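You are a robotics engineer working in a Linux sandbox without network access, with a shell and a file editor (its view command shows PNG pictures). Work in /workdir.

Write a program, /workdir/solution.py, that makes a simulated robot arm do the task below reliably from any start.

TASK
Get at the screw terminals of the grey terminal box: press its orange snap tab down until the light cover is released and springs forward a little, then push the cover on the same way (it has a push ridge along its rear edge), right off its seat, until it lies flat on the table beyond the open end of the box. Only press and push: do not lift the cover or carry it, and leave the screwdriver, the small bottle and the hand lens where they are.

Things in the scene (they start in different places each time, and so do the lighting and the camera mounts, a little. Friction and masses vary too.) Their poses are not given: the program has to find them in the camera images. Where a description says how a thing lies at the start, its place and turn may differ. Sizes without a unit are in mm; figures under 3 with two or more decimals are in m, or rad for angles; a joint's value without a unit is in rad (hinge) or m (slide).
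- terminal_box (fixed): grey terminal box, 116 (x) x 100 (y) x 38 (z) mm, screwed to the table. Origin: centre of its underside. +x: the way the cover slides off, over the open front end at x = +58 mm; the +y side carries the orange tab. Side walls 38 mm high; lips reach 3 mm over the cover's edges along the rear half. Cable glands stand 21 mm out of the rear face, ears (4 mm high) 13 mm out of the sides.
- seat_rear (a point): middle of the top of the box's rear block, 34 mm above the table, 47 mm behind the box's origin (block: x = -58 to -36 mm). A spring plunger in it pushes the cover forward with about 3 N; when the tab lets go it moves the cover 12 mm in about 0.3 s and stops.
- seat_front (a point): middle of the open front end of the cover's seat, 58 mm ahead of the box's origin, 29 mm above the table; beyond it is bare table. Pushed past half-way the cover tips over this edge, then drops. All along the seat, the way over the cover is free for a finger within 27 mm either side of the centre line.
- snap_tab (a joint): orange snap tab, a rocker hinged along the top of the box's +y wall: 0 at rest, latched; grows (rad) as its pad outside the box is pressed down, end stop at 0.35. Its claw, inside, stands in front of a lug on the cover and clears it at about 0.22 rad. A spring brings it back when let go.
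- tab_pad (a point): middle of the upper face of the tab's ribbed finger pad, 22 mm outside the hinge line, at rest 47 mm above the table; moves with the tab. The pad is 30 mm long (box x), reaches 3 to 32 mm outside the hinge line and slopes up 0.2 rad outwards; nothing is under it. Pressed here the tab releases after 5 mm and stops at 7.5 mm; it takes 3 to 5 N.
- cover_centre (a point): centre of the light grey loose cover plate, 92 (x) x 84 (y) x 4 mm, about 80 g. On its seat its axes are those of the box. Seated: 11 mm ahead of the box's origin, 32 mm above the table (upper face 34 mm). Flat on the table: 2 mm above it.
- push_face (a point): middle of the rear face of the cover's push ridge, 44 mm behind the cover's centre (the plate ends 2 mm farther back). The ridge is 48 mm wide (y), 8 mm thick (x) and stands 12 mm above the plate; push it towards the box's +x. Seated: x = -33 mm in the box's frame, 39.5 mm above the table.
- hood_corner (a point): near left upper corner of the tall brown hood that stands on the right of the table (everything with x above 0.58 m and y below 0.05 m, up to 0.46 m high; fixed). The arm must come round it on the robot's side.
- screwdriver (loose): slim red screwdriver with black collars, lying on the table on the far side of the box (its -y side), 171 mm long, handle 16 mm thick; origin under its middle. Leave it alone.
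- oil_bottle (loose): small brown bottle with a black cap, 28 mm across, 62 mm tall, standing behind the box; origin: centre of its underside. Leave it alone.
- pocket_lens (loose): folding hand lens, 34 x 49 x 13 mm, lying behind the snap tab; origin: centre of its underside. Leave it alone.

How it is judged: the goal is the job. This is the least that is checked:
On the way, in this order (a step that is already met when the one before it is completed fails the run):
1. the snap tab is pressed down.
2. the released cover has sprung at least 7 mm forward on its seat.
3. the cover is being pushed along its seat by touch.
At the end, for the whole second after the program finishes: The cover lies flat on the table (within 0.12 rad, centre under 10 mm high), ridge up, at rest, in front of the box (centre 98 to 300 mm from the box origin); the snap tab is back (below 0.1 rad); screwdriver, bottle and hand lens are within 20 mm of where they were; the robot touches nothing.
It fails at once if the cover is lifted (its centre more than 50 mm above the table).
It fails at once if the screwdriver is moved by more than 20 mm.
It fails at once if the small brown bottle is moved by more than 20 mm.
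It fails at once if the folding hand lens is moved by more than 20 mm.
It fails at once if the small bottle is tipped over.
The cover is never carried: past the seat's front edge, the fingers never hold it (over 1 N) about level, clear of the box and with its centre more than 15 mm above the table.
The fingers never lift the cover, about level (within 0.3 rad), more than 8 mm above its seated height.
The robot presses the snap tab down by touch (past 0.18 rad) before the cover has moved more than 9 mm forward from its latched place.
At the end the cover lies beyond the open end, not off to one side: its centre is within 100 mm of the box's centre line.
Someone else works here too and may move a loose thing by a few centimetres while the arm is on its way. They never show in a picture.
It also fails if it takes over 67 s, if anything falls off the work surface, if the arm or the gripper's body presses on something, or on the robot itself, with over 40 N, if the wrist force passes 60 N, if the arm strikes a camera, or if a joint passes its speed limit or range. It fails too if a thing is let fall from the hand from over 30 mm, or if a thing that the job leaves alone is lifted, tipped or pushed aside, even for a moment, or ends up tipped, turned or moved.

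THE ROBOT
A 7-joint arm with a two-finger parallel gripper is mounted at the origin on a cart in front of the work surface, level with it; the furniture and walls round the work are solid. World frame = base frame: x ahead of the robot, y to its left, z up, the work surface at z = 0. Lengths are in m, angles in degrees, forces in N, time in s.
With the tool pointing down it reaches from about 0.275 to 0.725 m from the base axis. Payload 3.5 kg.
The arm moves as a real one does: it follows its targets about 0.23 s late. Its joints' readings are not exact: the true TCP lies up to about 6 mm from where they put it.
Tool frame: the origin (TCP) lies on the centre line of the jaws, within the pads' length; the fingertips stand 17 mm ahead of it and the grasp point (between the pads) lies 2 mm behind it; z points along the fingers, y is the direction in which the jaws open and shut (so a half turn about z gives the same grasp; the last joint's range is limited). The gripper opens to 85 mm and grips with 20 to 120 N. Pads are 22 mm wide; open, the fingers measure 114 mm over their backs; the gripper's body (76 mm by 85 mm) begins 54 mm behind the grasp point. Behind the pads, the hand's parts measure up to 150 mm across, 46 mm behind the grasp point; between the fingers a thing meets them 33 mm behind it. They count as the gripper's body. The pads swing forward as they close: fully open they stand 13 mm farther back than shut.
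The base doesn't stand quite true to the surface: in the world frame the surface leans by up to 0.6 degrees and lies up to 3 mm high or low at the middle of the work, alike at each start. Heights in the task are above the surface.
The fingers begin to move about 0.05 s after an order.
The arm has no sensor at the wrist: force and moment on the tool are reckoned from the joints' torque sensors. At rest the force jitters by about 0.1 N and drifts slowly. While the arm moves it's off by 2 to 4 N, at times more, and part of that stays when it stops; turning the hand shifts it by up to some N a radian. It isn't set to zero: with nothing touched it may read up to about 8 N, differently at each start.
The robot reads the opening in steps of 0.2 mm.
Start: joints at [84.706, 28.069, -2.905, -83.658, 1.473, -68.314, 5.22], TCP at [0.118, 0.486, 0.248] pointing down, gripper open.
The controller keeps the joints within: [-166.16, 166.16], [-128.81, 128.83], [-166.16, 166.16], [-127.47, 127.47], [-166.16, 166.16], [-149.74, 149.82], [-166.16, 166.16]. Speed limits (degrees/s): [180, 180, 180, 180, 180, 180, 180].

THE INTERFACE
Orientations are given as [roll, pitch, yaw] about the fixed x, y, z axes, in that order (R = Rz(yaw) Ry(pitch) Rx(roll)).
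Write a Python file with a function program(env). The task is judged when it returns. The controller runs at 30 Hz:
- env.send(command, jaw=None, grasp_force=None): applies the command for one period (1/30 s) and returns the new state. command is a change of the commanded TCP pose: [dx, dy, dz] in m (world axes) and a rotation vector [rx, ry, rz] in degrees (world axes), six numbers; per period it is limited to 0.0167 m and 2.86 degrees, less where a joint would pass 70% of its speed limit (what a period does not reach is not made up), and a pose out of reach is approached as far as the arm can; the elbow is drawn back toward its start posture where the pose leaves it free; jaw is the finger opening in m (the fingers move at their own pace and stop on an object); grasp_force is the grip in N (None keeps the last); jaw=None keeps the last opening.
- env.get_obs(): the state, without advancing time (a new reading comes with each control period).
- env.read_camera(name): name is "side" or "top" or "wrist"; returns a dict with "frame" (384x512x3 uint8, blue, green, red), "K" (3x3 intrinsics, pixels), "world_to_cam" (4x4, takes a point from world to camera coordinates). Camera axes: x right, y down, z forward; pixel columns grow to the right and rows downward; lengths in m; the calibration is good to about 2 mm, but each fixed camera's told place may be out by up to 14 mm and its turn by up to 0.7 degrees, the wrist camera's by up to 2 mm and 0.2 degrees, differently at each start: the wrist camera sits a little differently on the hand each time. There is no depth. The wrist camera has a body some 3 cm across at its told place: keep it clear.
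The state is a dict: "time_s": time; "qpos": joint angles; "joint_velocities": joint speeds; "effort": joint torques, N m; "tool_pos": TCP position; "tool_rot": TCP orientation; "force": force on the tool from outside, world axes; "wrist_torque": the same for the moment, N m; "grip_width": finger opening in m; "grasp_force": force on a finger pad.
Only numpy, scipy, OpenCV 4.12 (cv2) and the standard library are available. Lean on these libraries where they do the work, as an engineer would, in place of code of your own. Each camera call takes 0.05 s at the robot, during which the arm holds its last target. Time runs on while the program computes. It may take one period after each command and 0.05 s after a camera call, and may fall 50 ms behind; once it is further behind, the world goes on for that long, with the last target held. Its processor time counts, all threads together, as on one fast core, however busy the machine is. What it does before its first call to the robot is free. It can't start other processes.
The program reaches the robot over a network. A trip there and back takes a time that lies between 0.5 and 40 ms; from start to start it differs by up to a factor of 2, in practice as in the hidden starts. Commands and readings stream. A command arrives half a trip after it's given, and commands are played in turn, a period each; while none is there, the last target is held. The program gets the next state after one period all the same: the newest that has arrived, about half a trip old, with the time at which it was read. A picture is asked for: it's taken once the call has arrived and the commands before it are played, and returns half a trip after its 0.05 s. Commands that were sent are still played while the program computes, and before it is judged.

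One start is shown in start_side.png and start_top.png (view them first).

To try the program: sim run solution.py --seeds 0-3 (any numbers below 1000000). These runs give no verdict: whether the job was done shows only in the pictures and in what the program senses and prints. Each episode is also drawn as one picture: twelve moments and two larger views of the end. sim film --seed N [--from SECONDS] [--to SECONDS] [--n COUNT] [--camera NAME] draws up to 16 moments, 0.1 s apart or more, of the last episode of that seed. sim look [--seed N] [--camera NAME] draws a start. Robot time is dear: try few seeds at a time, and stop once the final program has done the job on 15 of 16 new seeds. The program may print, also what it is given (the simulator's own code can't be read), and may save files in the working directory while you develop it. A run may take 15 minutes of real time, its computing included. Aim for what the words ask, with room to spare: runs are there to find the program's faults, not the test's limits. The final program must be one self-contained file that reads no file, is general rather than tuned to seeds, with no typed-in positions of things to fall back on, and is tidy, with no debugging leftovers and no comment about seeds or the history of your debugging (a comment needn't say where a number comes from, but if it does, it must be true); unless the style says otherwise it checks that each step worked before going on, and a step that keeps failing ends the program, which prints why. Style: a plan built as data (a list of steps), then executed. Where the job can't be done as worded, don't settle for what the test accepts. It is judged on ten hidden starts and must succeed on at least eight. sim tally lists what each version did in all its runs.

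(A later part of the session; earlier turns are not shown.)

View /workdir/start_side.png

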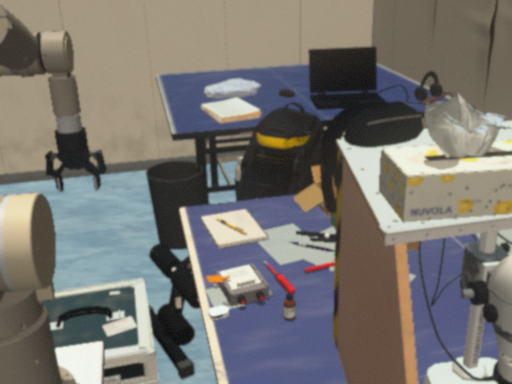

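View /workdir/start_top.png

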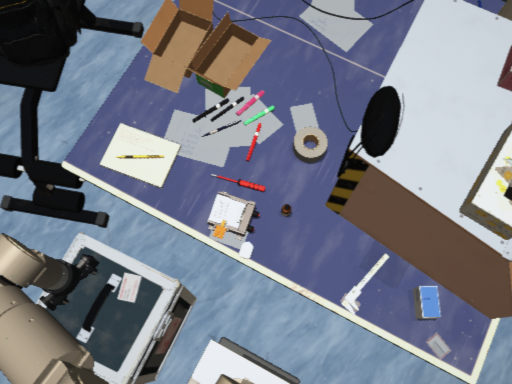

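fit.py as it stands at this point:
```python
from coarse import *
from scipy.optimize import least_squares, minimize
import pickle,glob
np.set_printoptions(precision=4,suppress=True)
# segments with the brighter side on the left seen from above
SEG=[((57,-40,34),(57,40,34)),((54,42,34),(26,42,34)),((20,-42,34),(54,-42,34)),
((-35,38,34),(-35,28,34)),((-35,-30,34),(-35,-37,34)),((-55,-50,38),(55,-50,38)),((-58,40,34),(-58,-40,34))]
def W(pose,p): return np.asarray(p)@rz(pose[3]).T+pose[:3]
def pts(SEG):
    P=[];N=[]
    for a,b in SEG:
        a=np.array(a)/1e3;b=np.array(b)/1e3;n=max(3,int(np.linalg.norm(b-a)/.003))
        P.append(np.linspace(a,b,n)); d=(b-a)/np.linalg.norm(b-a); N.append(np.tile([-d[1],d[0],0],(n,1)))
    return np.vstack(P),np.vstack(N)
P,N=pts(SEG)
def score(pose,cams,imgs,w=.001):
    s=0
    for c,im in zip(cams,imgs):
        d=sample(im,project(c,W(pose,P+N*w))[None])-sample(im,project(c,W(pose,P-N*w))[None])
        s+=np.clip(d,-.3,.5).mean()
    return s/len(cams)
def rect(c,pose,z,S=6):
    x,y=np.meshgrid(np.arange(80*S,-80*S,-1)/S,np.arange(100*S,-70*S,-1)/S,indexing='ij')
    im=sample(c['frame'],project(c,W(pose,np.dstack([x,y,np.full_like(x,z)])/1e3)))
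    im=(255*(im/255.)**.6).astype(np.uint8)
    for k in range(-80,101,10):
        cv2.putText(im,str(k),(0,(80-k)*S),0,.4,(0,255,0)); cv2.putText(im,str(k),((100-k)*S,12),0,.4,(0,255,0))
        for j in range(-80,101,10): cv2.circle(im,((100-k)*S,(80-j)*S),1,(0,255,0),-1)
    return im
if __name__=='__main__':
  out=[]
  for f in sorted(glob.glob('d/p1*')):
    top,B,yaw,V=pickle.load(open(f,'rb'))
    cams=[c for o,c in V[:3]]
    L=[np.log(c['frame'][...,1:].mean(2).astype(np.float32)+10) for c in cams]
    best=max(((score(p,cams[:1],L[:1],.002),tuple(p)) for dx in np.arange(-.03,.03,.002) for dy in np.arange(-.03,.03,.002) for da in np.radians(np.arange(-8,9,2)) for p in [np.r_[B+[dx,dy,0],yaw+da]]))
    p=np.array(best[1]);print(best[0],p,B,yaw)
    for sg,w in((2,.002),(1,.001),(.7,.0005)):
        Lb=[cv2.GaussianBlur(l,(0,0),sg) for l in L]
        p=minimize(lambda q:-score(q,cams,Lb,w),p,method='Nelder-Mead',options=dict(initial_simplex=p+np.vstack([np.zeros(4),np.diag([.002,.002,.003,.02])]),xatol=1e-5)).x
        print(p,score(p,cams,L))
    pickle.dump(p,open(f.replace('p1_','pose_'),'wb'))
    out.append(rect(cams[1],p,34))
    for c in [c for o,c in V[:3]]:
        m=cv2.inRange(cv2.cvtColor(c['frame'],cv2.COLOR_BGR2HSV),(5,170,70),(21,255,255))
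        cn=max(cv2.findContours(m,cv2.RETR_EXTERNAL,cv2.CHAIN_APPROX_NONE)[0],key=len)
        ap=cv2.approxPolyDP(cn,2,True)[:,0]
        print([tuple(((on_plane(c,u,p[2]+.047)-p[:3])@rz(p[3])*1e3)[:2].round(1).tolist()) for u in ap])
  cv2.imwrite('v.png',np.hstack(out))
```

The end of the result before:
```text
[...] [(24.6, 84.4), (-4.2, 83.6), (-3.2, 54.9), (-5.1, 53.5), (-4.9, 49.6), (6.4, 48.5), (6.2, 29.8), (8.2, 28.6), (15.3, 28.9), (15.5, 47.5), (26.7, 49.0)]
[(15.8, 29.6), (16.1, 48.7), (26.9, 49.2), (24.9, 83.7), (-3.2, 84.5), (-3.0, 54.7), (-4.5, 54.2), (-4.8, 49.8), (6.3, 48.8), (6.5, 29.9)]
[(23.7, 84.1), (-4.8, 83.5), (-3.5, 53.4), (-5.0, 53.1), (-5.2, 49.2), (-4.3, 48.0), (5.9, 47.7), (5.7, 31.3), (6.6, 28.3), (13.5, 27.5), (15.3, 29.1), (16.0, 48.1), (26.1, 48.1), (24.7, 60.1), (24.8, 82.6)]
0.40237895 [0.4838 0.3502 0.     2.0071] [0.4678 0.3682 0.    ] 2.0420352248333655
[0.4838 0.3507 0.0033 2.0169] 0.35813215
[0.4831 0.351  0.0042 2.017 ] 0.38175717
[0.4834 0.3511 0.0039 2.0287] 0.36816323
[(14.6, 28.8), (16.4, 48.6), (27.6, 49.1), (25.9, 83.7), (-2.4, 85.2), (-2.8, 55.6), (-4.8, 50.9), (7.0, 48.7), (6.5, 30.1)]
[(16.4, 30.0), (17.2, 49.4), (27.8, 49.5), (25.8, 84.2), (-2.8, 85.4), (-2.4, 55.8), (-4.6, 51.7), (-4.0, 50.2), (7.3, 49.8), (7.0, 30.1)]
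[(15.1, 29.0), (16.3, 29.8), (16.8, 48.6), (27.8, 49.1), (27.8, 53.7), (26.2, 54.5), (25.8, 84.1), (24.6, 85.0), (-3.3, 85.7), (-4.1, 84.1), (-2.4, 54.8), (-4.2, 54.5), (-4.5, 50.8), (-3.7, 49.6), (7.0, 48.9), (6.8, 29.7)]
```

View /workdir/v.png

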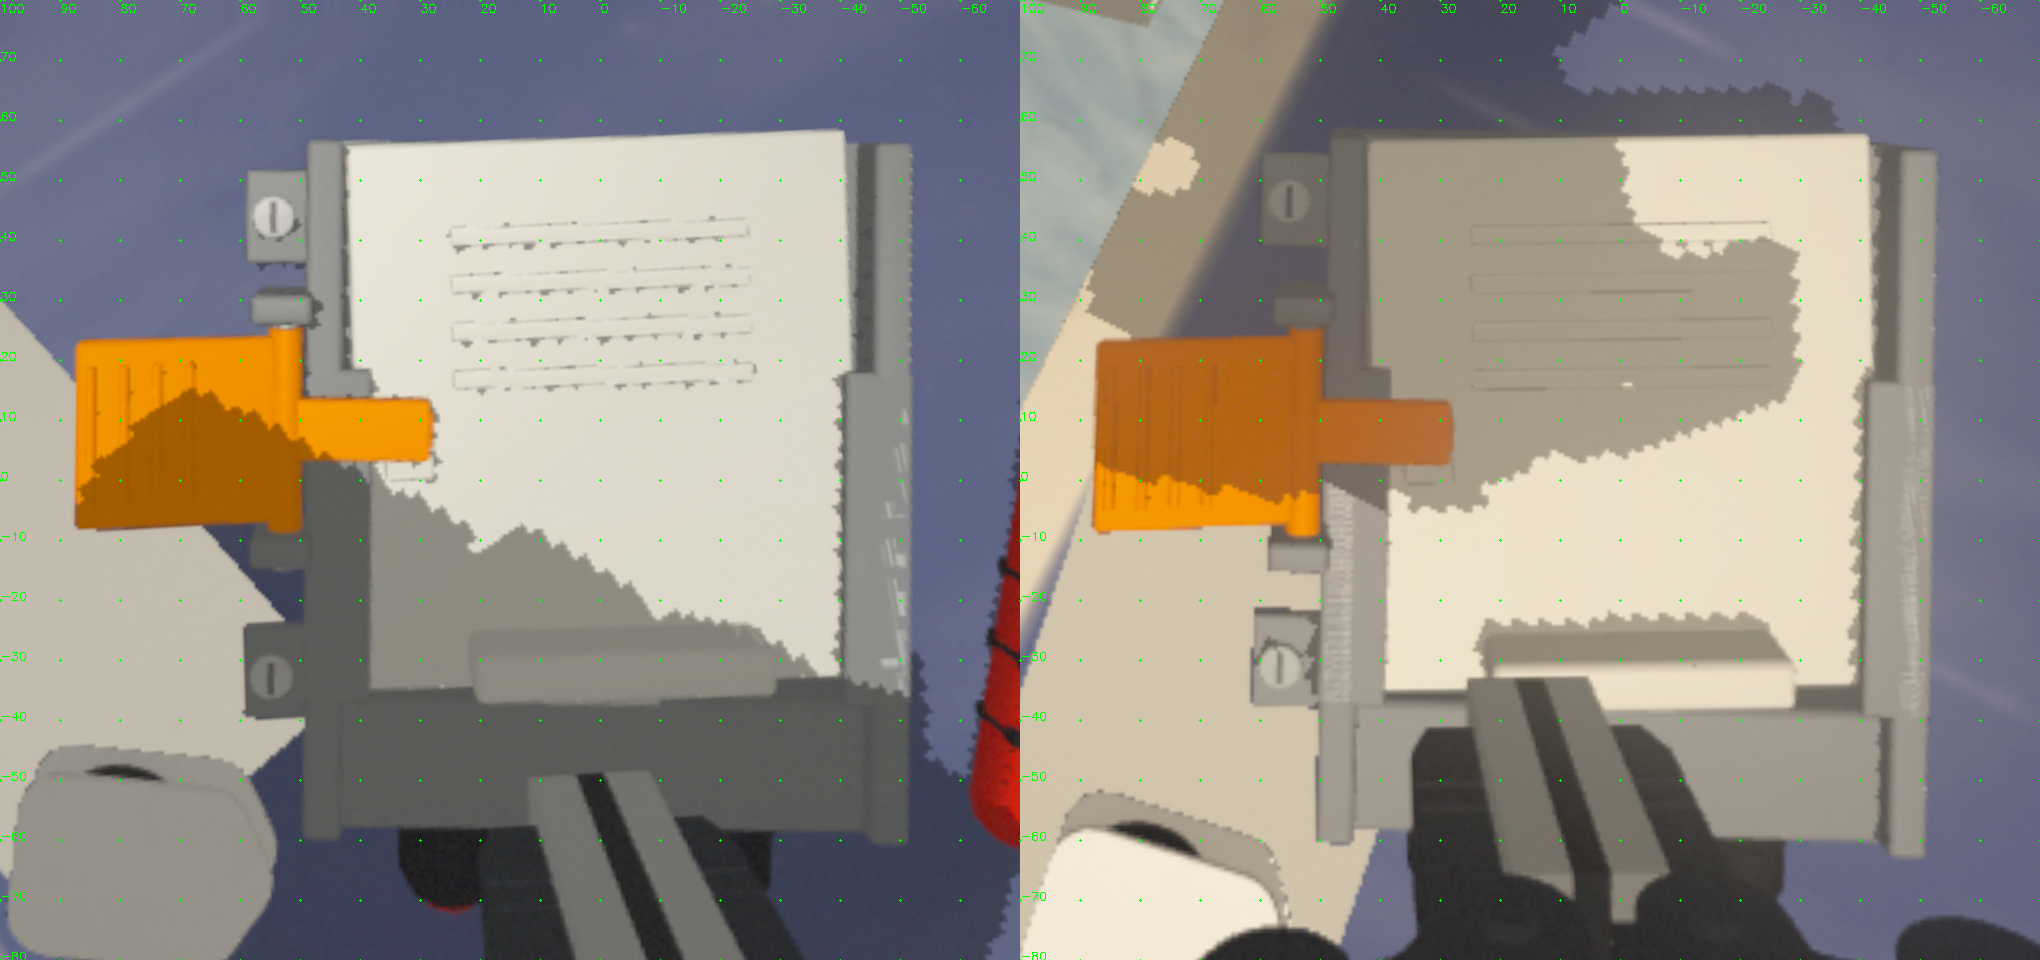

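```bash
cd /workdir; cat > vis.py <<'E'
import cv2
import numpy as np
from scipy.ndimage import map_coordinates
from scipy.optimize import minimize
from scipy.spatial.transform import Rotation

MM = 1e-3
TAB_CENTROID = np.array([11, 63, 46]) * MM


def outline(*edges):
    """Sample (cue, start, end) edges given in mm. Seen from above, the cue is higher on an edge's left."""
    points, normals, cues = [], [], []
    for cue, start, end in edges:
        along = np.subtract(end, start)
        count = max(3, int(np.linalg.norm(along) / 3))
        points += list(np.linspace(start, end, count) * MM)
        normals += [np.cross([0, 0, 1], along) / np.linalg.norm(along)] * count
        cues += [cue] * count
    return np.array(points), np.array(normals), np.array(cues)


LIGHT, WARMTH = 0, 1
BOX_OUTLINE = outline(
    (WARMTH, (26, 58, 44), (26, 82, 49)),
    (WARMTH, (24, 84, 49), (-2, 84, 49)),
    (WARMTH, (-4, 82, 49), (-4, 58, 44)),
    (WARMTH, (6, 47, 46), (6, 32, 46)),
    (WARMTH, (16, 32, 46), (16, 47, 46)),
    (WARMTH, (-55, -50, 38), (55, -50, 38)),
    (LIGHT, (57, -39, 34), (57, 39, 34)),
    (LIGHT, (54, 42, 34), (24, 42, 34)),
    (LIGHT, (-8, 39, 38), (-32, 39, 38)),
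    (LIGHT, (-35, 37, 34), (-35, 27, 34)),
    (LIGHT, (-32, -39, 38), (14, -39, 38)),
)


class View:
    """One calibrated picture, reduced to two cues whose steps hardly depend on the lighting."""

    def __init__(self, shot):
        self.frame = shot["frame"]
        self.projection = shot["K"] @ shot["world_to_cam"][:3]
        blue, green, red = np.moveaxis(np.log(self.frame.astype(np.float32) + 10), 2, 0)
        self.cues = [cv2.GaussianBlur(cue, (0, 0), 0.7) for cue in (green, red - blue)]

    def pixels(self, points):
        seen = points @ self.projection[:, :3].T + self.projection[:, 3]
        return seen[..., :2] / seen[..., 2:]

    def on_level(self, pixel, height):
        """The world point at the given height that a pixel shows."""
        p = self.projection
        x, y, w = np.linalg.solve(np.c_[p[:, :2], p[:, 2] * height + p[:, 3]], [*pixel, 1.0])
        return np.array([x / w, y / w, height])

    def sample(self, cue, points):
        return map_coordinates(self.cues[cue], np.moveaxis(self.pixels(points), -1, 0)[::-1], order=1, mode="nearest")


def place(poses, points):
    """Carry points into the world for each pose, a row of x, y, z, yaw, pitch."""
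    poses = np.atleast_2d(poses)
    turns = Rotation.from_euler("ZY", poses[:, 3:]).as_matrix()
    return np.atleast_2d(points) @ turns.transpose(0, 2, 1) + poses[:, None, :3]


def match(views, model, poses, reach):
    points, normals, cues = model
    left, right = place(poses, points + normals * reach), place(poses, points - normals * reach)
    total = 0.0
    for view in views:
        for cue in np.unique(cues):
            step = view.sample(cue, left[:, cues == cue]) - view.sample(cue, right[:, cues == cue])
            total = total + np.tanh(step / 0.5).sum(axis=1)
    return total / (len(views) * len(points))


def grid(*axes):
    return np.stack(np.meshgrid(*axes, indexing="ij"), axis=-1).reshape(-1, len(axes))


def refine(views, model, to_pose, start, steps):
    best = np.asarray(start, float)
    for reach in (2 * MM, 1 * MM):
        best = minimize(lambda p: -match(views, model, to_pose(p), reach)[0], best, method="Nelder-Mead",
                        options={"initial_simplex": best + np.vstack([np.zeros(len(best)), np.diag(steps)]),
                                 "xatol": 2e-4, "fatol": 1e-3}).x
    return best, match(views, model, to_pose(best), 1.5 * MM)[0]


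def spot_box(view):
    orange = cv2.inRange(cv2.cvtColor(view.frame, cv2.COLOR_BGR2HSV), (5, 125, 70), (21, 255, 255))
    count, _, stats, centres = cv2.connectedComponentsWithStats(orange)
    out=[]
    for (u, v), area in zip(centres[1:], stats[1:, cv2.CC_STAT_AREA]):
        spot = view.on_level((u, v), TAB_CENTROID[2])
        sides = [view.on_level(p, TAB_CENTROID[2]) - spot for p in ((u + 1, v), (u, v + 1))]
        a = area * np.linalg.norm(np.cross(*sides)) / MM**2
        if not 500 < a < 2500: continue
        shifts = np.array([-3, 0, 3]) * MM
        poses = grid(shifts, shifts, [0], np.radians(np.arange(0, 360, 3)), [0])
        poses[:, :3] = spot - place(poses, TAB_CENTROID)[:, 0]
        s = match([view], BOX_OUTLINE, poses, 4 * MM)
        out.append((s.max(), poses[s.argmax()],a))
    return sorted(out,key=lambda r:-r[0])
E
cat > t.py <<'E'
from vis import *
import pickle,glob,time
np.set_printoptions(precision=4,suppress=True,linewidth=200)
o,D=pickle.load(open(sorted(glob.glob('d/p0*'))[0],'rb'))
for s in range(2,22):
    t=time.time();r=spot_box(View(dict(D['top'],frame=cv2.imread(f'd/top_{s}.png'))))
    print(s,round(time.time()-t,2),len(r),[(round(float(a),2),b.round(3)[:2],round(np.degrees(b[3])),int(n)) for a,b,n in r[:3]])
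for f in sorted(glob.glob('d/p1*')):
    top,B,yaw,V=pickle.load(open(f,'rb'))
    vs=[View(c) for o,c in V[:3]]
    for v in [[vs[0]],[vs[1]],[vs[2]],vs[:2]]:
        r=spot_box(v[0]); t=time.time(); print([(x[0],x[2]) for x in r], refine(v,BOX_OUTLINE,lambda p:np.r_[p,0],r[0][1][:4],[.002,.002,.004,.03]),time.time()-t)
E
python3 t.py
```

```text
2 0.15 4 [(0.71, array([0.487, 0.222]), 63, 1143), (0.3, array([ 0.659, -0.026]), 42, 558), (0.27, array([0.695, 0.083]), 225, 554)]
3 0.04 1 [(0.67, array([0.481, 0.209]), 93, 1137)]
4 0.05 1 [(0.69, array([0.514, 0.216]), 66, 1225)]
5 0.16 5 [(0.7, array([0.543, 0.231]), 75, 1154), (0.29, array([ 0.646, -0.023]), 45, 895), (0.28, array([0.684, 0.079]), 225, 1802)]
6 0.15 4 [(0.67, array([0.507, 0.194]), 78, 1086), (0.25, array([ 0.644, -0.025]), 39, 826), (0.24, array([0.692, 0.079]), 219, 1840)]
7 0.08 2 [(0.73, array([0.523, 0.264]), 75, 1240), (0.16, array([0.838, 0.556]), 3, 1291)]
8 0.18 5 [(0.63, array([0.45 , 0.281]), 111, 1059), (0.31, array([ 0.656, -0.01 ]), 45, 1038), (0.27, array([0.695, 0.09 ]), 228, 2069)]
9 0.08 2 [(0.64, array([0.492, 0.22 ]), 102, 981), (0.18, array([0.846, 1.331]), 168, 855)]
10 0.14 4 [(0.7, array([0.556, 0.265]), 69, 1239), (0.31, array([0.661, 0.002]), 42, 1018), (0.27, array([0.7  , 0.106]), 225, 2030)]
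11 0.07 2 [(0.73, array([0.444, 0.245]), 60, 1178), (0.31, array([ 0.626, -0.033]), 42, 592)]
12 0.05 1 [(0.71, array([0.475, 0.31 ]), 66, 1193)]
13 0.05 1 [(0.66, array([0.541, 0.309]), 69, 1233)]
14 0.14 4 [(0.74, array([0.492, 0.217]), 111, 1134), (0.32, array([ 0.632, -0.028]), 42, 1022), (0.27, array([0.612, 0.078]), 222, 1479)]
15 0.13 4 [(0.64, array([0.494, 0.332]), 57, 1146), (0.24, array([ 0.635, -0.043]), 42, 843), (0.22, array([0.682, 0.06 ]), 222, 1948)]
16 0.05 1 [(0.68, array([0.508, 0.223]), 78, 1060)]
17 0.16 4 [(0.71, array([0.524, 0.173]), 81, 1236), (0.26, array([ 0.658, -0.038]), 39, 973), (0.23, array([0.709, 0.065]), 219, 2021)]
18 0.14 4 [(0.7, array([0.486, 0.264]), 60, 1165), (0.31, array([ 0.637, -0.034]), 39, 749), (0.26, array([0.68 , 0.071]), 225, 641)]
19 0.17 5 [(0.73, array([0.477, 0.297]), 60, 1178), (0.3, array([ 0.639, -0.021]), 42, 724), (0.26, array([ 0.697, -0.017]), 48, 999)]
20 0.13 4 [(0.79, array([0.493, 0.255]), 93, 1202), (0.26, array([ 0.659, -0.008]), 39, 917), (0.24, array([0.702, 0.098]), 222, 1823)]
21 0.08 2 [(0.67, array([0.483, 0.216]), 60, 1080), (0.13, array([0.887, 0.713]), 12, 2204)]
[(np.float32(0.87591136), np.float64(1363.6170694978225))] (array([0.5545, 0.2298, 0.0049, 0.9937]), np.float32(0.81654733)) 0.03146243095397949
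[(np.float32(0.89520556), np.float64(1362.7500888672068))] (array([0.5542, 0.2296, 0.005 , 0.9901]), np.float32(0.8883638)) 0.034714698791503906
[(np.float32(0.8989539), np.float64(1404.4135328128077))] (array([0.5542, 0.2292, 0.005 , 0.9911]), np.float32(0.8903731)) 0.03067326545715332
[(np.float32(0.87591136), np.float64(1363.6170694978225))] (array([0.5543, 0.2297, 0.0048, 0.9911]), np.float32(0.8528329)) 0.04661965370178223
[(np.float32(0.8184416), np.float64(1355.0629007391196))] (array([0.4833, 0.3513, 0.0033, 2.0208]), np.float32(0.772825)) 0.030182600021362305
[(np.float32(0.84648645), np.float64(1359.5465695042242))] (array([0.4831, 0.3511, 0.0035, 2.0163]), np.float32(0.8321708)) 0.04057955741882324
[(np.float32(0.85797894), np.float64(1389.6483931103337))] (array([0.4832, 0.3509, 0.0032, 2.0184]), np.float32(0.8432536)) 0.03033447265625
[(np.float32(0.8184416), np.float64(1355.0629007391196))] (array([0.4832, 0.3512, 0.0032, 2.0185]), np.float32(0.80181605)) 0.04377102851867676
```

```bash
cd /workdir; cat > probe2.py <<E
$(cat vis.py)
import pickle,time
def program(env):
    np.set_printoptions(precision=1,suppress=True,linewidth=200)
    o=env.get_obs(); box=spot_box(View(env.read_camera('top')))[0][1]
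    P=o['tool_pos'].copy(); Q=Rotation.from_euler('xyz',o['tool_rot'],degrees=True)
    def tipof(o): return ((o['tool_pos']-[0,0,.017]-box[:3])@Rotation.from_euler('z',box[3]).as_matrix())*1e3
    def fb(f): return f@Rotation.from_euler('z',box[3]).as_matrix()
    def go(loc,T,w=15):
        nonlocal P,Q
        p=place(box,np.array(loc)*MM)[0,0]+[0,0,.017]
        q=Rotation.from_euler('xyz',[np.pi,0,box[3]]); n=int(T*30); s=np.linspace(0,1,n+1); s=np.diff(s*s*(3-2*s))
        d=np.r_[p-P,(q*Q.inv()).as_rotvec(degrees=True)]
        for k in s: o=env.send(d*k,jaw=0.0)
        P=p;Q=q
        for i in range(w): o=env.send(np.zeros(6))
        return o
    shots=[]
    def line(dirn,dist,v,fmax,every=3,pic=0):
        nonlocal P
        d=Rotation.from_euler('z',box[3]).apply(dirn)*v/30*MM
        f0=env.get_obs()['force']; n=int(dist/v*30); stop=False;k=0
        for i in range(n+20):
            go_=i<n and not stop
            o=env.send(np.r_[d*go_,0,0,0]); P=P+d*go_
            f=fb(o['force']-f0)
            if i%every==0: print('%.2f'%o['time_s'],tipof(o),'cmd',tipof(dict(tool_pos=P)),f)
            if pic and i%pic==0: shots.append((o,env.read_camera('wrist')))
            if -f@dirn>fmax: stop=True
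            k+=stop or i>=n
            if k>15: break
    o=go([-25,15,125],3.5,25); P=o['tool_pos'].copy()
    c=env.read_camera('wrist'); v=View(c); shots.append((o,c))
    p,s=refine([v],BOX_OUTLINE,lambda p:np.r_[p,0],spot_box(v)[0][1][:4],[.002,.002,.004,.03]); box=np.r_[p,0]; print(box*1000,s)
    go([11,73,70],1.2,0); go([11,73,56],.7,20)
    shots.append((o,env.read_camera('wrist')))
    line([0,0,-1],21,8,10)
    shots.append((o,env.read_camera('wrist')))
    go([11,73,70],1,0); o=go([-25,15,125],1.2)
    shots.append((o,env.read_camera('wrist')))
    go([-46,0,65],1.2,0); go([-46,0,42],1,20)
    line([0,0,-1],12,6,5)
    z=tipof(env.get_obs())[2]
    go([-46,0,z+3.5],.5)
    line([1,0,0],112,25,15,5)
    shots.append((o,env.read_camera('wrist')))
    go([60,0,80],1,0); o=go([60,0,125],1)
    shots.append((o,env.read_camera('wrist')))
    pickle.dump((box,shots),open('/workdir/d/p2_%d.pkl'%int(box[3]*100),'wb'))
E
sim run probe2.py --seeds 2
```

```text
seed 2: ran (27.82 s, 0.05 s of it while the program computed)
  peaks (forces smoothed over 0.04 s; joint_speed as a share of its limit): {'wrist_N': 31.11, 'joint_speed': 0.14}
  printed:
    [ 511.6  215.4    3.8 1074.3    0. ] 0.90585715
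    7.17 [10.9 73.  56.2] cmd [11.  73.  55.7] [-0.   0.1  0.1]
    7.28 [10.9 73.  56.1] cmd [11.  73.  54.9] [-0.2  0.3  0.3]
    7.38 [11.  72.9 56. ] cmd [11.  73.  54.1] [0.1 0.5 0.1]
    7.47 [11.2 72.8 55.8] cmd [11.  73.  53.3] [0.1 0.7 0.1]
    7.58 [11.1 72.9 54.9] cmd [11.  73.  52.5] [-0.1  0.7  0.1]
    7.67 [11. 73. 54.] cmd [11.  73.  51.7] [-0.3  0.4 -0.4]
    7.78 [11.  72.9 53.2] cmd [11.  73.  50.9] [ 0.1  0.7 -0.4]
    7.88 [11.  72.9 52.4] cmd [11.  73.  50.1] [-0.2  0.5 -0.5]
    7.97 [11.  72.9 51.6] cmd [11.  73.  49.3] [-0.4  0.2 -0.2]
    8.07 [11.  72.9 50.8] cmd [11.  73.  48.5] [0.1 0.3 0.4]
    8.18 [11.  72.9 50. ] cmd [11.  73.  47.7] [-0.2  0.3  0.2]
    8.28 [11.  72.9 49.2] cmd [11.  73.  46.9] [-0.2  0.4  0.2]
    8.38 [11.  72.9 48.4] cmd [11.  73.  46.1] [-0.1  0.4  0.1]
    8.47 [11.  72.9 47.6] cmd [11.  73.  45.3] [ 0.2 -0.4  0.2]
    8.57 [11.  72.9 46.8] cmd [11.  73.  44.5] [-0.3  0.3  2.2]
    8.68 [11.  73.1 46.1] cmd [11.  73.  43.7] [-0.6  1.   3. ]
    8.78 [11.  73.2 45.2] cmd [11.  73.  42.9] [-0.9  1.2  2.7]
    8.88 [11.  73.3 44.3] cmd [11.  73.  42.1] [-0.4  1.5  3.3]
    8.97 [11.  73.4 43.5] cmd [11.  73.  41.3] [-0.2  1.9  2.9]
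    9.07 [11.  73.3 42.7] cmd [11.  73.  40.5] [-0.   2.8  3.5]
    9.18 [11.  73.3 41.9] cmd [11.  73.  39.7] [-0.9  2.7  4.6]
    9.28 [11.  73.2 41.3] cmd [11.  73.  38.9] [-1.1  3.5  6.1]
    9.38 [11.  73.2 40.5] cmd [11.  73.  38.1] [-1.   4.2  6.9]
    9.47 [11.  73.2 39.8] cmd [11.  73.  37.3] [-1.5  4.2  7.5]
    9.57 [11.1 73.1 39.5] cmd [11.  73.  37.1] [-3.4  6.6 17.4]
    9.68 [11.1 73.  39.3] cmd [11.  73.  37.1] [-4.2  8.4 24.5]
    9.78 [11.1 73.  39.3] cmd [11.  73.  37.1] [-4.6  9.5 27.3]
    9.88 [11.1 73.  39.2] cmd [11.  73.  37.1] [-4.9 10.  28.2]
    9.97 [11.1 72.9 39.2] cmd [11.  73.  37.1] [-5.  10.1 28.6]
    15.74 [-46.1  -0.1  42.3] cmd [-46.   -0.   41.8] [ 0.   0.1 -0. ]
    15.84 [-46.1  -0.1  42.3] cmd [-46.   -0.   41.2] [ 0.1  0.3 -0. ]
    15.94 [-46.1  -0.1  42. ] cmd [-46.   -0.   40.6] [0.2 0.4 0.1]
    16.04 [-46.   -0.1  41.6] cmd [-46.  -0.  40.] [-0.   0.5  0.7]
    16.14 [-45.9  -0.1  41. ] cmd [-46.   -0.   39.4] [0.  0.4 0.5]
    16.24 [-45.9  -0.2  40.5] cmd [-46.   -0.   38.8] [-0.1 -0.4  0.3]
    16.34 [-46.1  -0.2  39.9] cmd [-46.   -0.   38.2] [-0.1 -0.2  0.2]
    16.44 [-46.1  -0.   39.3] cmd [-46.   -0.   37.6] [ 0.5 -0.6 -0.2]
    16.54 [-46.   -0.   38.7] cmd [-46.  -0.  37.] [ 0.2 -1.   0. ]
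    16.64 [-46.   -0.   38.1] cmd [-46.   -0.   36.4] [ 0.2 -0.6 -0.1]
    16.74 [-46.   -0.   37.5] cmd [-46.   -0.   35.8] [-0.2 -0.9 -0.3]
    16.84 [-46.  -0.  37.] cmd [-46.   -0.   35.2] [-0.4 -0.8 -0.4]
    16.94 [-46.   -0.   36.4] cmd [-46.   -0.   34.6] [-0.7 -0.8 -0. ]
    17.04 [-46.   -0.   35.8] cmd [-46.  -0.  34.] [-0.8 -0.9 -0.9]
    17.14 [-46.   -0.   35.2] cmd [-46.   -0.   33.4] [-0.6 -0.7 -0.9]
    17.24 [-46.   -0.   34.6] cmd [-46.   -0.   32.8] [-0.7 -0.8 -1. ]
    17.34 [-46.   -0.1  34.1] cmd [-46.   -0.   32.2] [-1.3  0.7  3.5]
    17.44 [-46.   -0.1  34. ] cmd [-46.  -0.  32.] [-1.9  2.8 11.2]
    17.54 [-46.   -0.1  34. ] cmd [-46.  -0.  32.] [-2.7  4.7 18. ]
    17.64 [-46.   -0.2  34. ] cmd [-46.  -0.  32.] [-3.2  5.5 20.7]
    17.74 [-46.   -0.2  34. ] cmd [-46.  -0.  32.] [-3.3  5.7 21.9]
    17.84 [-46.   -0.2  34. ] cmd [-46.  -0.  32.] [-3.3  6.  22.4]
    18.91 [-46.4   0.   37.5] cmd [-45.2   0.   37.5] [ 0.   0.  -0.1]
    19.07 [-45.8  -0.1  37.9] cmd [-41.    0.   37.5] [-0.4  0.2 -0.5]
    19.24 [-42.3  -0.9  39.5] cmd [-36.8   0.   37.5] [-0.1 -0.2  0.4]
    19.41 [-38.6  -0.3  38.4] cmd [-32.7   0.   37.5] [-0.9 -1.   0.2]
    19.57 [-34.5  -0.1  38. ] cmd [-28.5   0.   37.5] [-1.  -0.   0.3]
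    19.74 [-30.4  -0.1  37.9] cmd [-24.3   0.   37.5] [-1.7 -0.9  0.7]
    19.91 [-26.2  -0.   37.8] cmd [-20.2   0.   37.5] [-1.1 -0.9  0.1]
    20.07 [-22.   -0.   37.8] cmd [-16.    0.   37.5] [-1.8 -0.6 -0.4]
    20.24 [-17.9  -0.   37.8] cmd [-11.8   0.   37.5] [-1.6 -0.3 -0.6]
    20.41 [-13.7  -0.   37.8] cmd [-7.7  0.  37.5] [-2.1 -0.6 -0.6]
    20.57 [-9.5 -0.  37.8] cmd [-3.5  0.  37.5] [-2.  -1.1 -0.4]
    20.74 [-5.3 -0.  37.8] cmd [ 0.7  0.  37.5] [-2.1 -0.6  0.1]
    20.91 [-1.2 -0.  37.8] cmd [ 4.8  0.  37.5] [-1.8 -0.8  0.5]
    21.07 [ 3.  -0.  37.8] cmd [ 9.   0.  37.5] [-0.1 -0.4 -0.1]
    21.24 [ 7.1 -0.  37.8] cmd [13.2  0.  37.5] [-1.1 -0.1  0.4]
    21.41 [11.3 -0.  37.8] cmd [17.3  0.  37.5] [-1.1 -0.9 -0.2]
    21.57 [15.5 -0.  37.8] cmd [21.5  0.  37.5] [-1.5 -0.8  0.8]
    21.74 [19.7 -0.  37.8] cmd [25.7  0.  37.5] [-1.2 -0.9  1.4]
    21.91 [23.9 -0.1 37.8] cmd [29.8  0.  37.5] [-2.5 -1.8  1.1]
    22.07 [28.  -0.1 37.8] cmd [34.   0.  37.5] [-2.3 -2.8  0.8]
    22.24 [32.2 -0.  37.8] cmd [38.2  0.  37.5] [-0.9 -1.7  1.2]
    22.41 [36.3  0.  37.7] cmd [42.3  0.  37.5] [-2.1 -2.   0.9]
    22.57 [40.5 -0.  37.7] cmd [46.5  0.  37.5] [-3.2 -1.8  0.2]
    22.74 [44.6 -0.  37.7] cmd [50.7  0.  37.5] [-2.9 -1.4  1.1]
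    22.91 [48.8 -0.  37.7] cmd [54.8  0.  37.5] [-1.6 -1.2  1.3]
    23.07 [53.  -0.  37.8] cmd [59.   0.  37.5] [-1.9 -0.7  2. ]
    23.24 [57.2 -0.  37.8] cmd [63.2  0.  37.5] [-1.8 -0.4  1.9]
    23.41 [61.3 -0.  37.8] cmd [65.7  0.  37.5] [-1.7  0.2  1.7]
    23.57 [64.6  0.1 37.7] cmd [65.7  0.  37.5] [-2.  -0.1  2. ]
    23.74 [65.3  0.1 37.8] cmd [65.7  0.  37.5] [-2.1 -0.1  1.8]
seed 2 drawn, picture: /workdir/pics/film_5_2.png
1 run
```

```bash
cd /workdir; cat > sheet.py <<'E'
import pickle,sys,cv2,numpy as np
box,shots=pickle.load(open(sys.argv[1],'rb'))
idx=eval(sys.argv[2]) if len(sys.argv)>2 else range(len(shots))
ims=[]
for i in idx:
    im=(255*(shots[i][1]['frame']/255.)**.7).astype(np.uint8); cv2.putText(im,'%d %.2f'%(i%len(shots),shots[i][0]['time_s']),(5,20),0,.6,(0,255,0)); ims.append(im)
while len(ims)%4: ims.append(ims[0]*0)
cv2.imwrite('v.png',np.vstack([np.hstack(ims[i:i+4]) for i in range(0,len(ims),4)])); print(len(shots))
E
python3 sheet.py d/p2_107.pkl "[0,1,2,3,4,14,16,18,20,22,24,26,28,30,-2,-1]"; sim film --seed 2 --from 20.5 --to 24.5 --n 16 --camera side
```

View /workdir/v.png

View /workdir/pics/film_5_2.png

```text
picture: /workdir/pics/part_0_2.png
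Traceback (most recent call last):
  File "/workdir/sheet.py", line 6, in <module>
    im=(255*(shots[i][1]['frame']/255.)**.7).astype(np.uint8); cv2.putText(im,'%d %.2f'%(i%len(shots),shots[i][0]['time_s']),(5,20),0,.6,(0,255,0)); ims.append(im)
             ~~~~~^^^
IndexError: list index out of range
```

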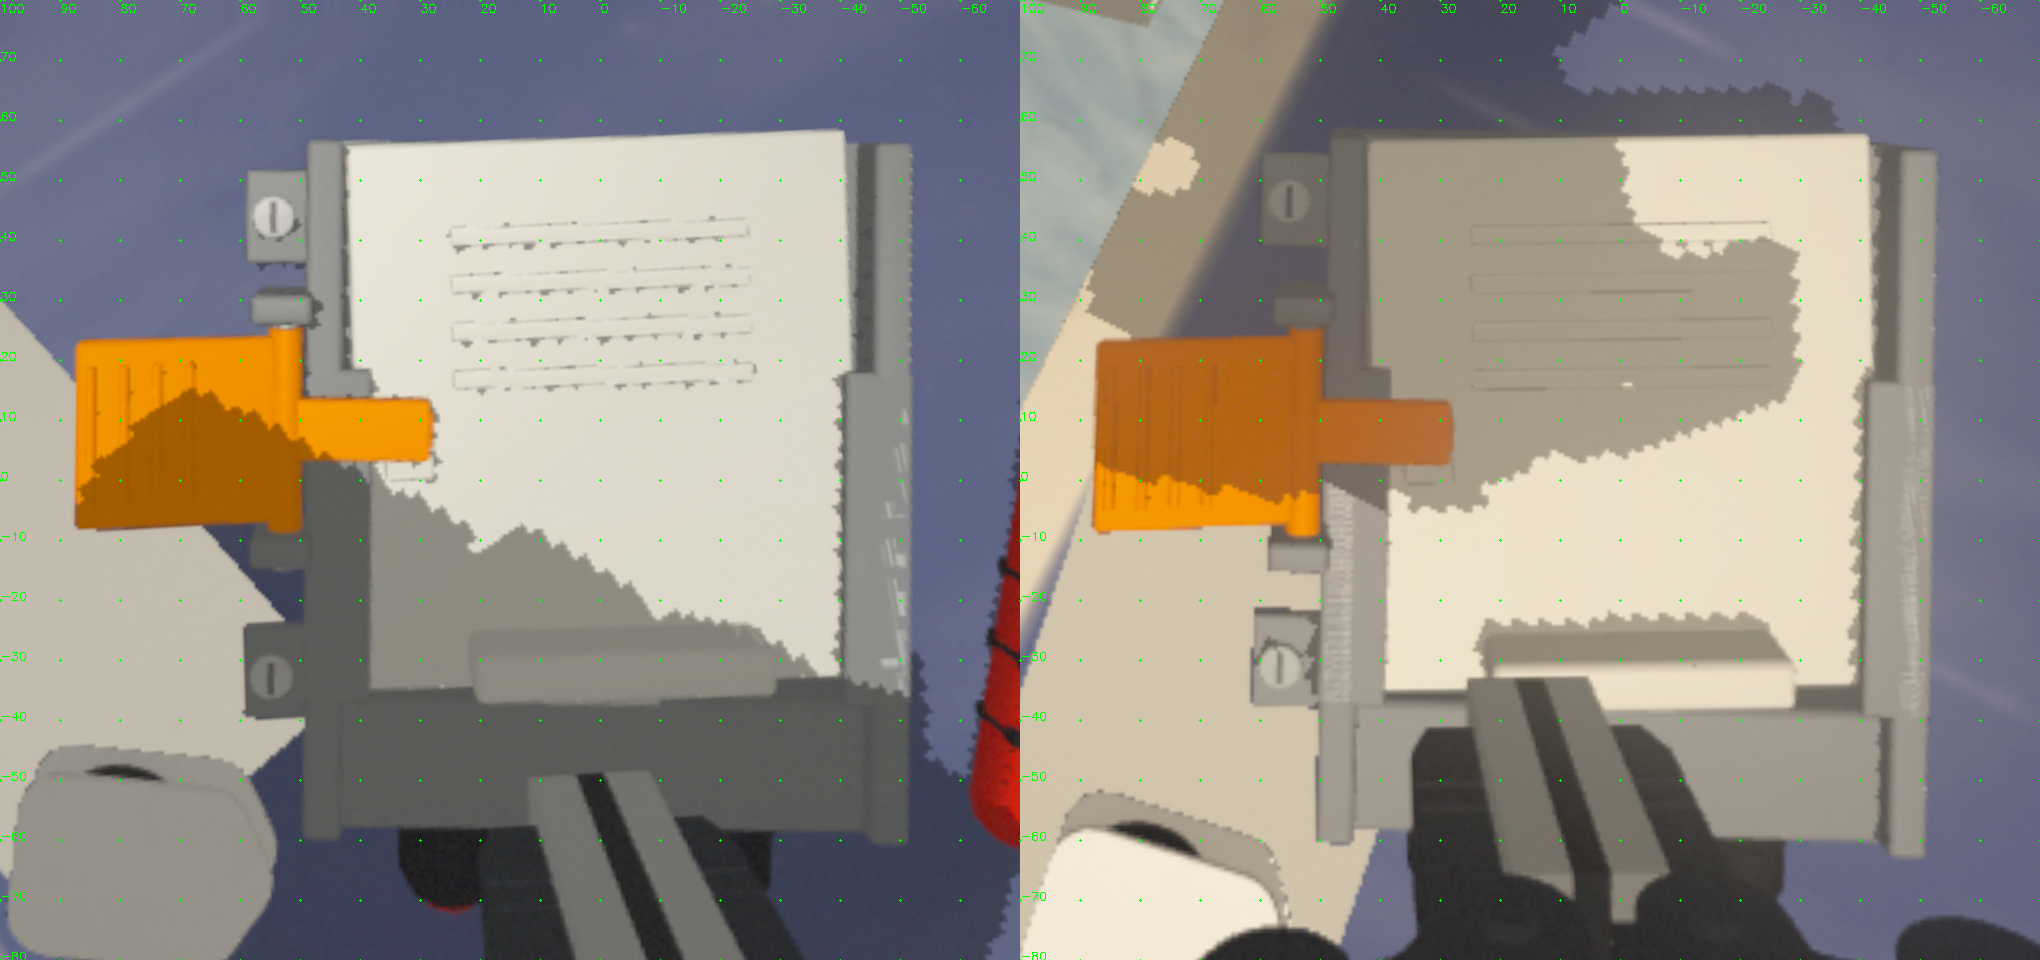

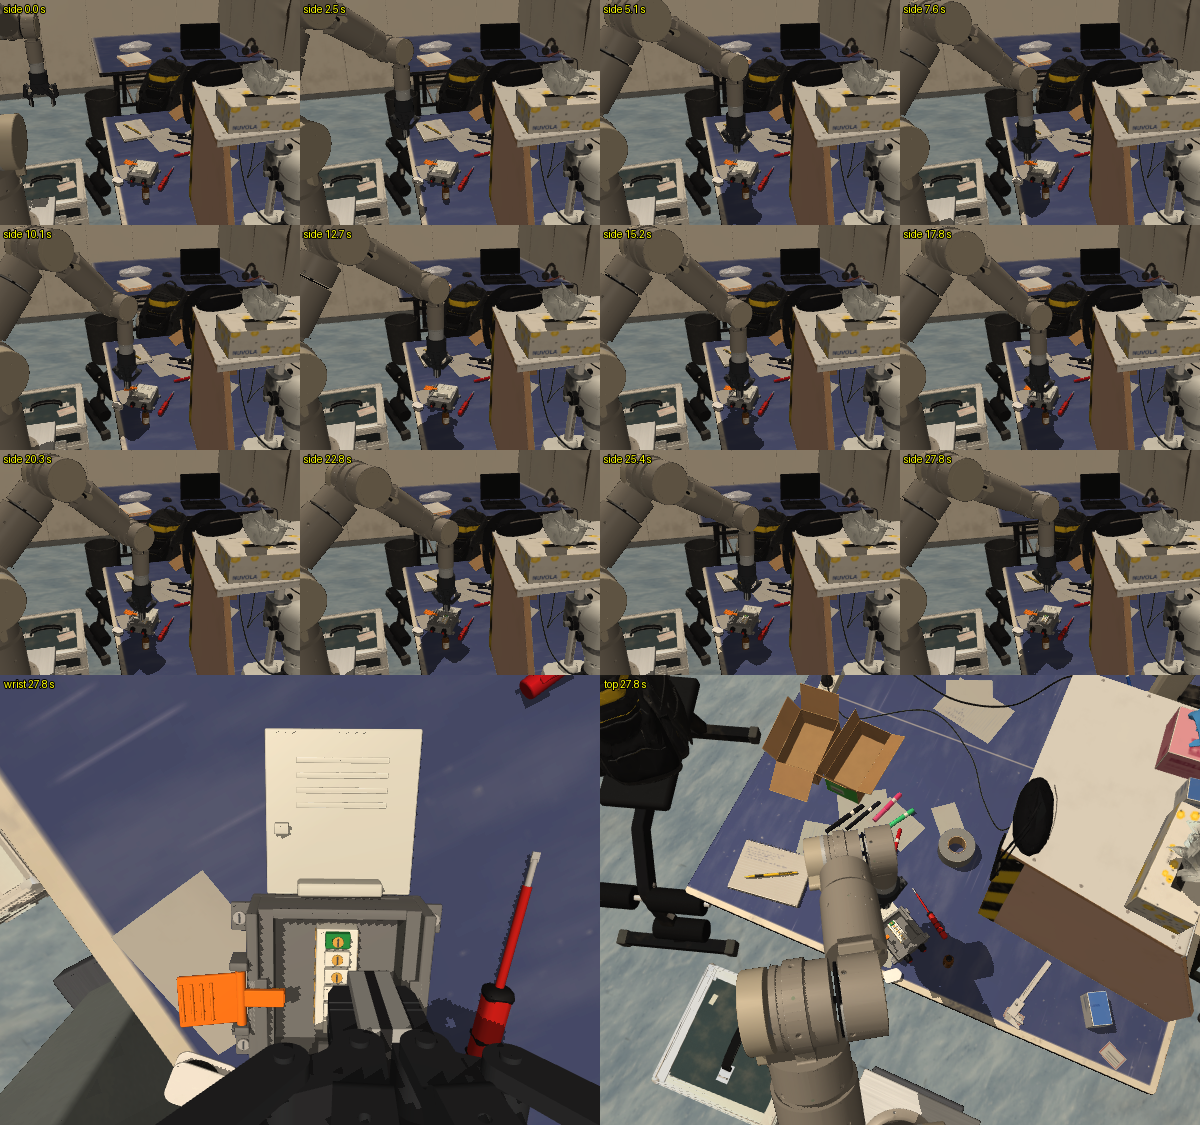

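```bash
cd /workdir; python3 sheet.py d/p2_107.pkl "[0,1,2,3,4,14,16,18,20,22,24,26,27,28,-2,-1]"
```

View /workdir/v.png

View /workdir/pics/part_0_2.png

```text
Traceback (most recent call last):
  File "/workdir/sheet.py", line 6, in <module>
    im=(255*(shots[i][1]['frame']/255.)**.7).astype(np.uint8); cv2.putText(im,'%d %.2f'%(i%len(shots),shots[i][0]['time_s']),(5,20),0,.6,(0,255,0)); ims.append(im)
             ~~~~~^^^
IndexError: list index out of range
```

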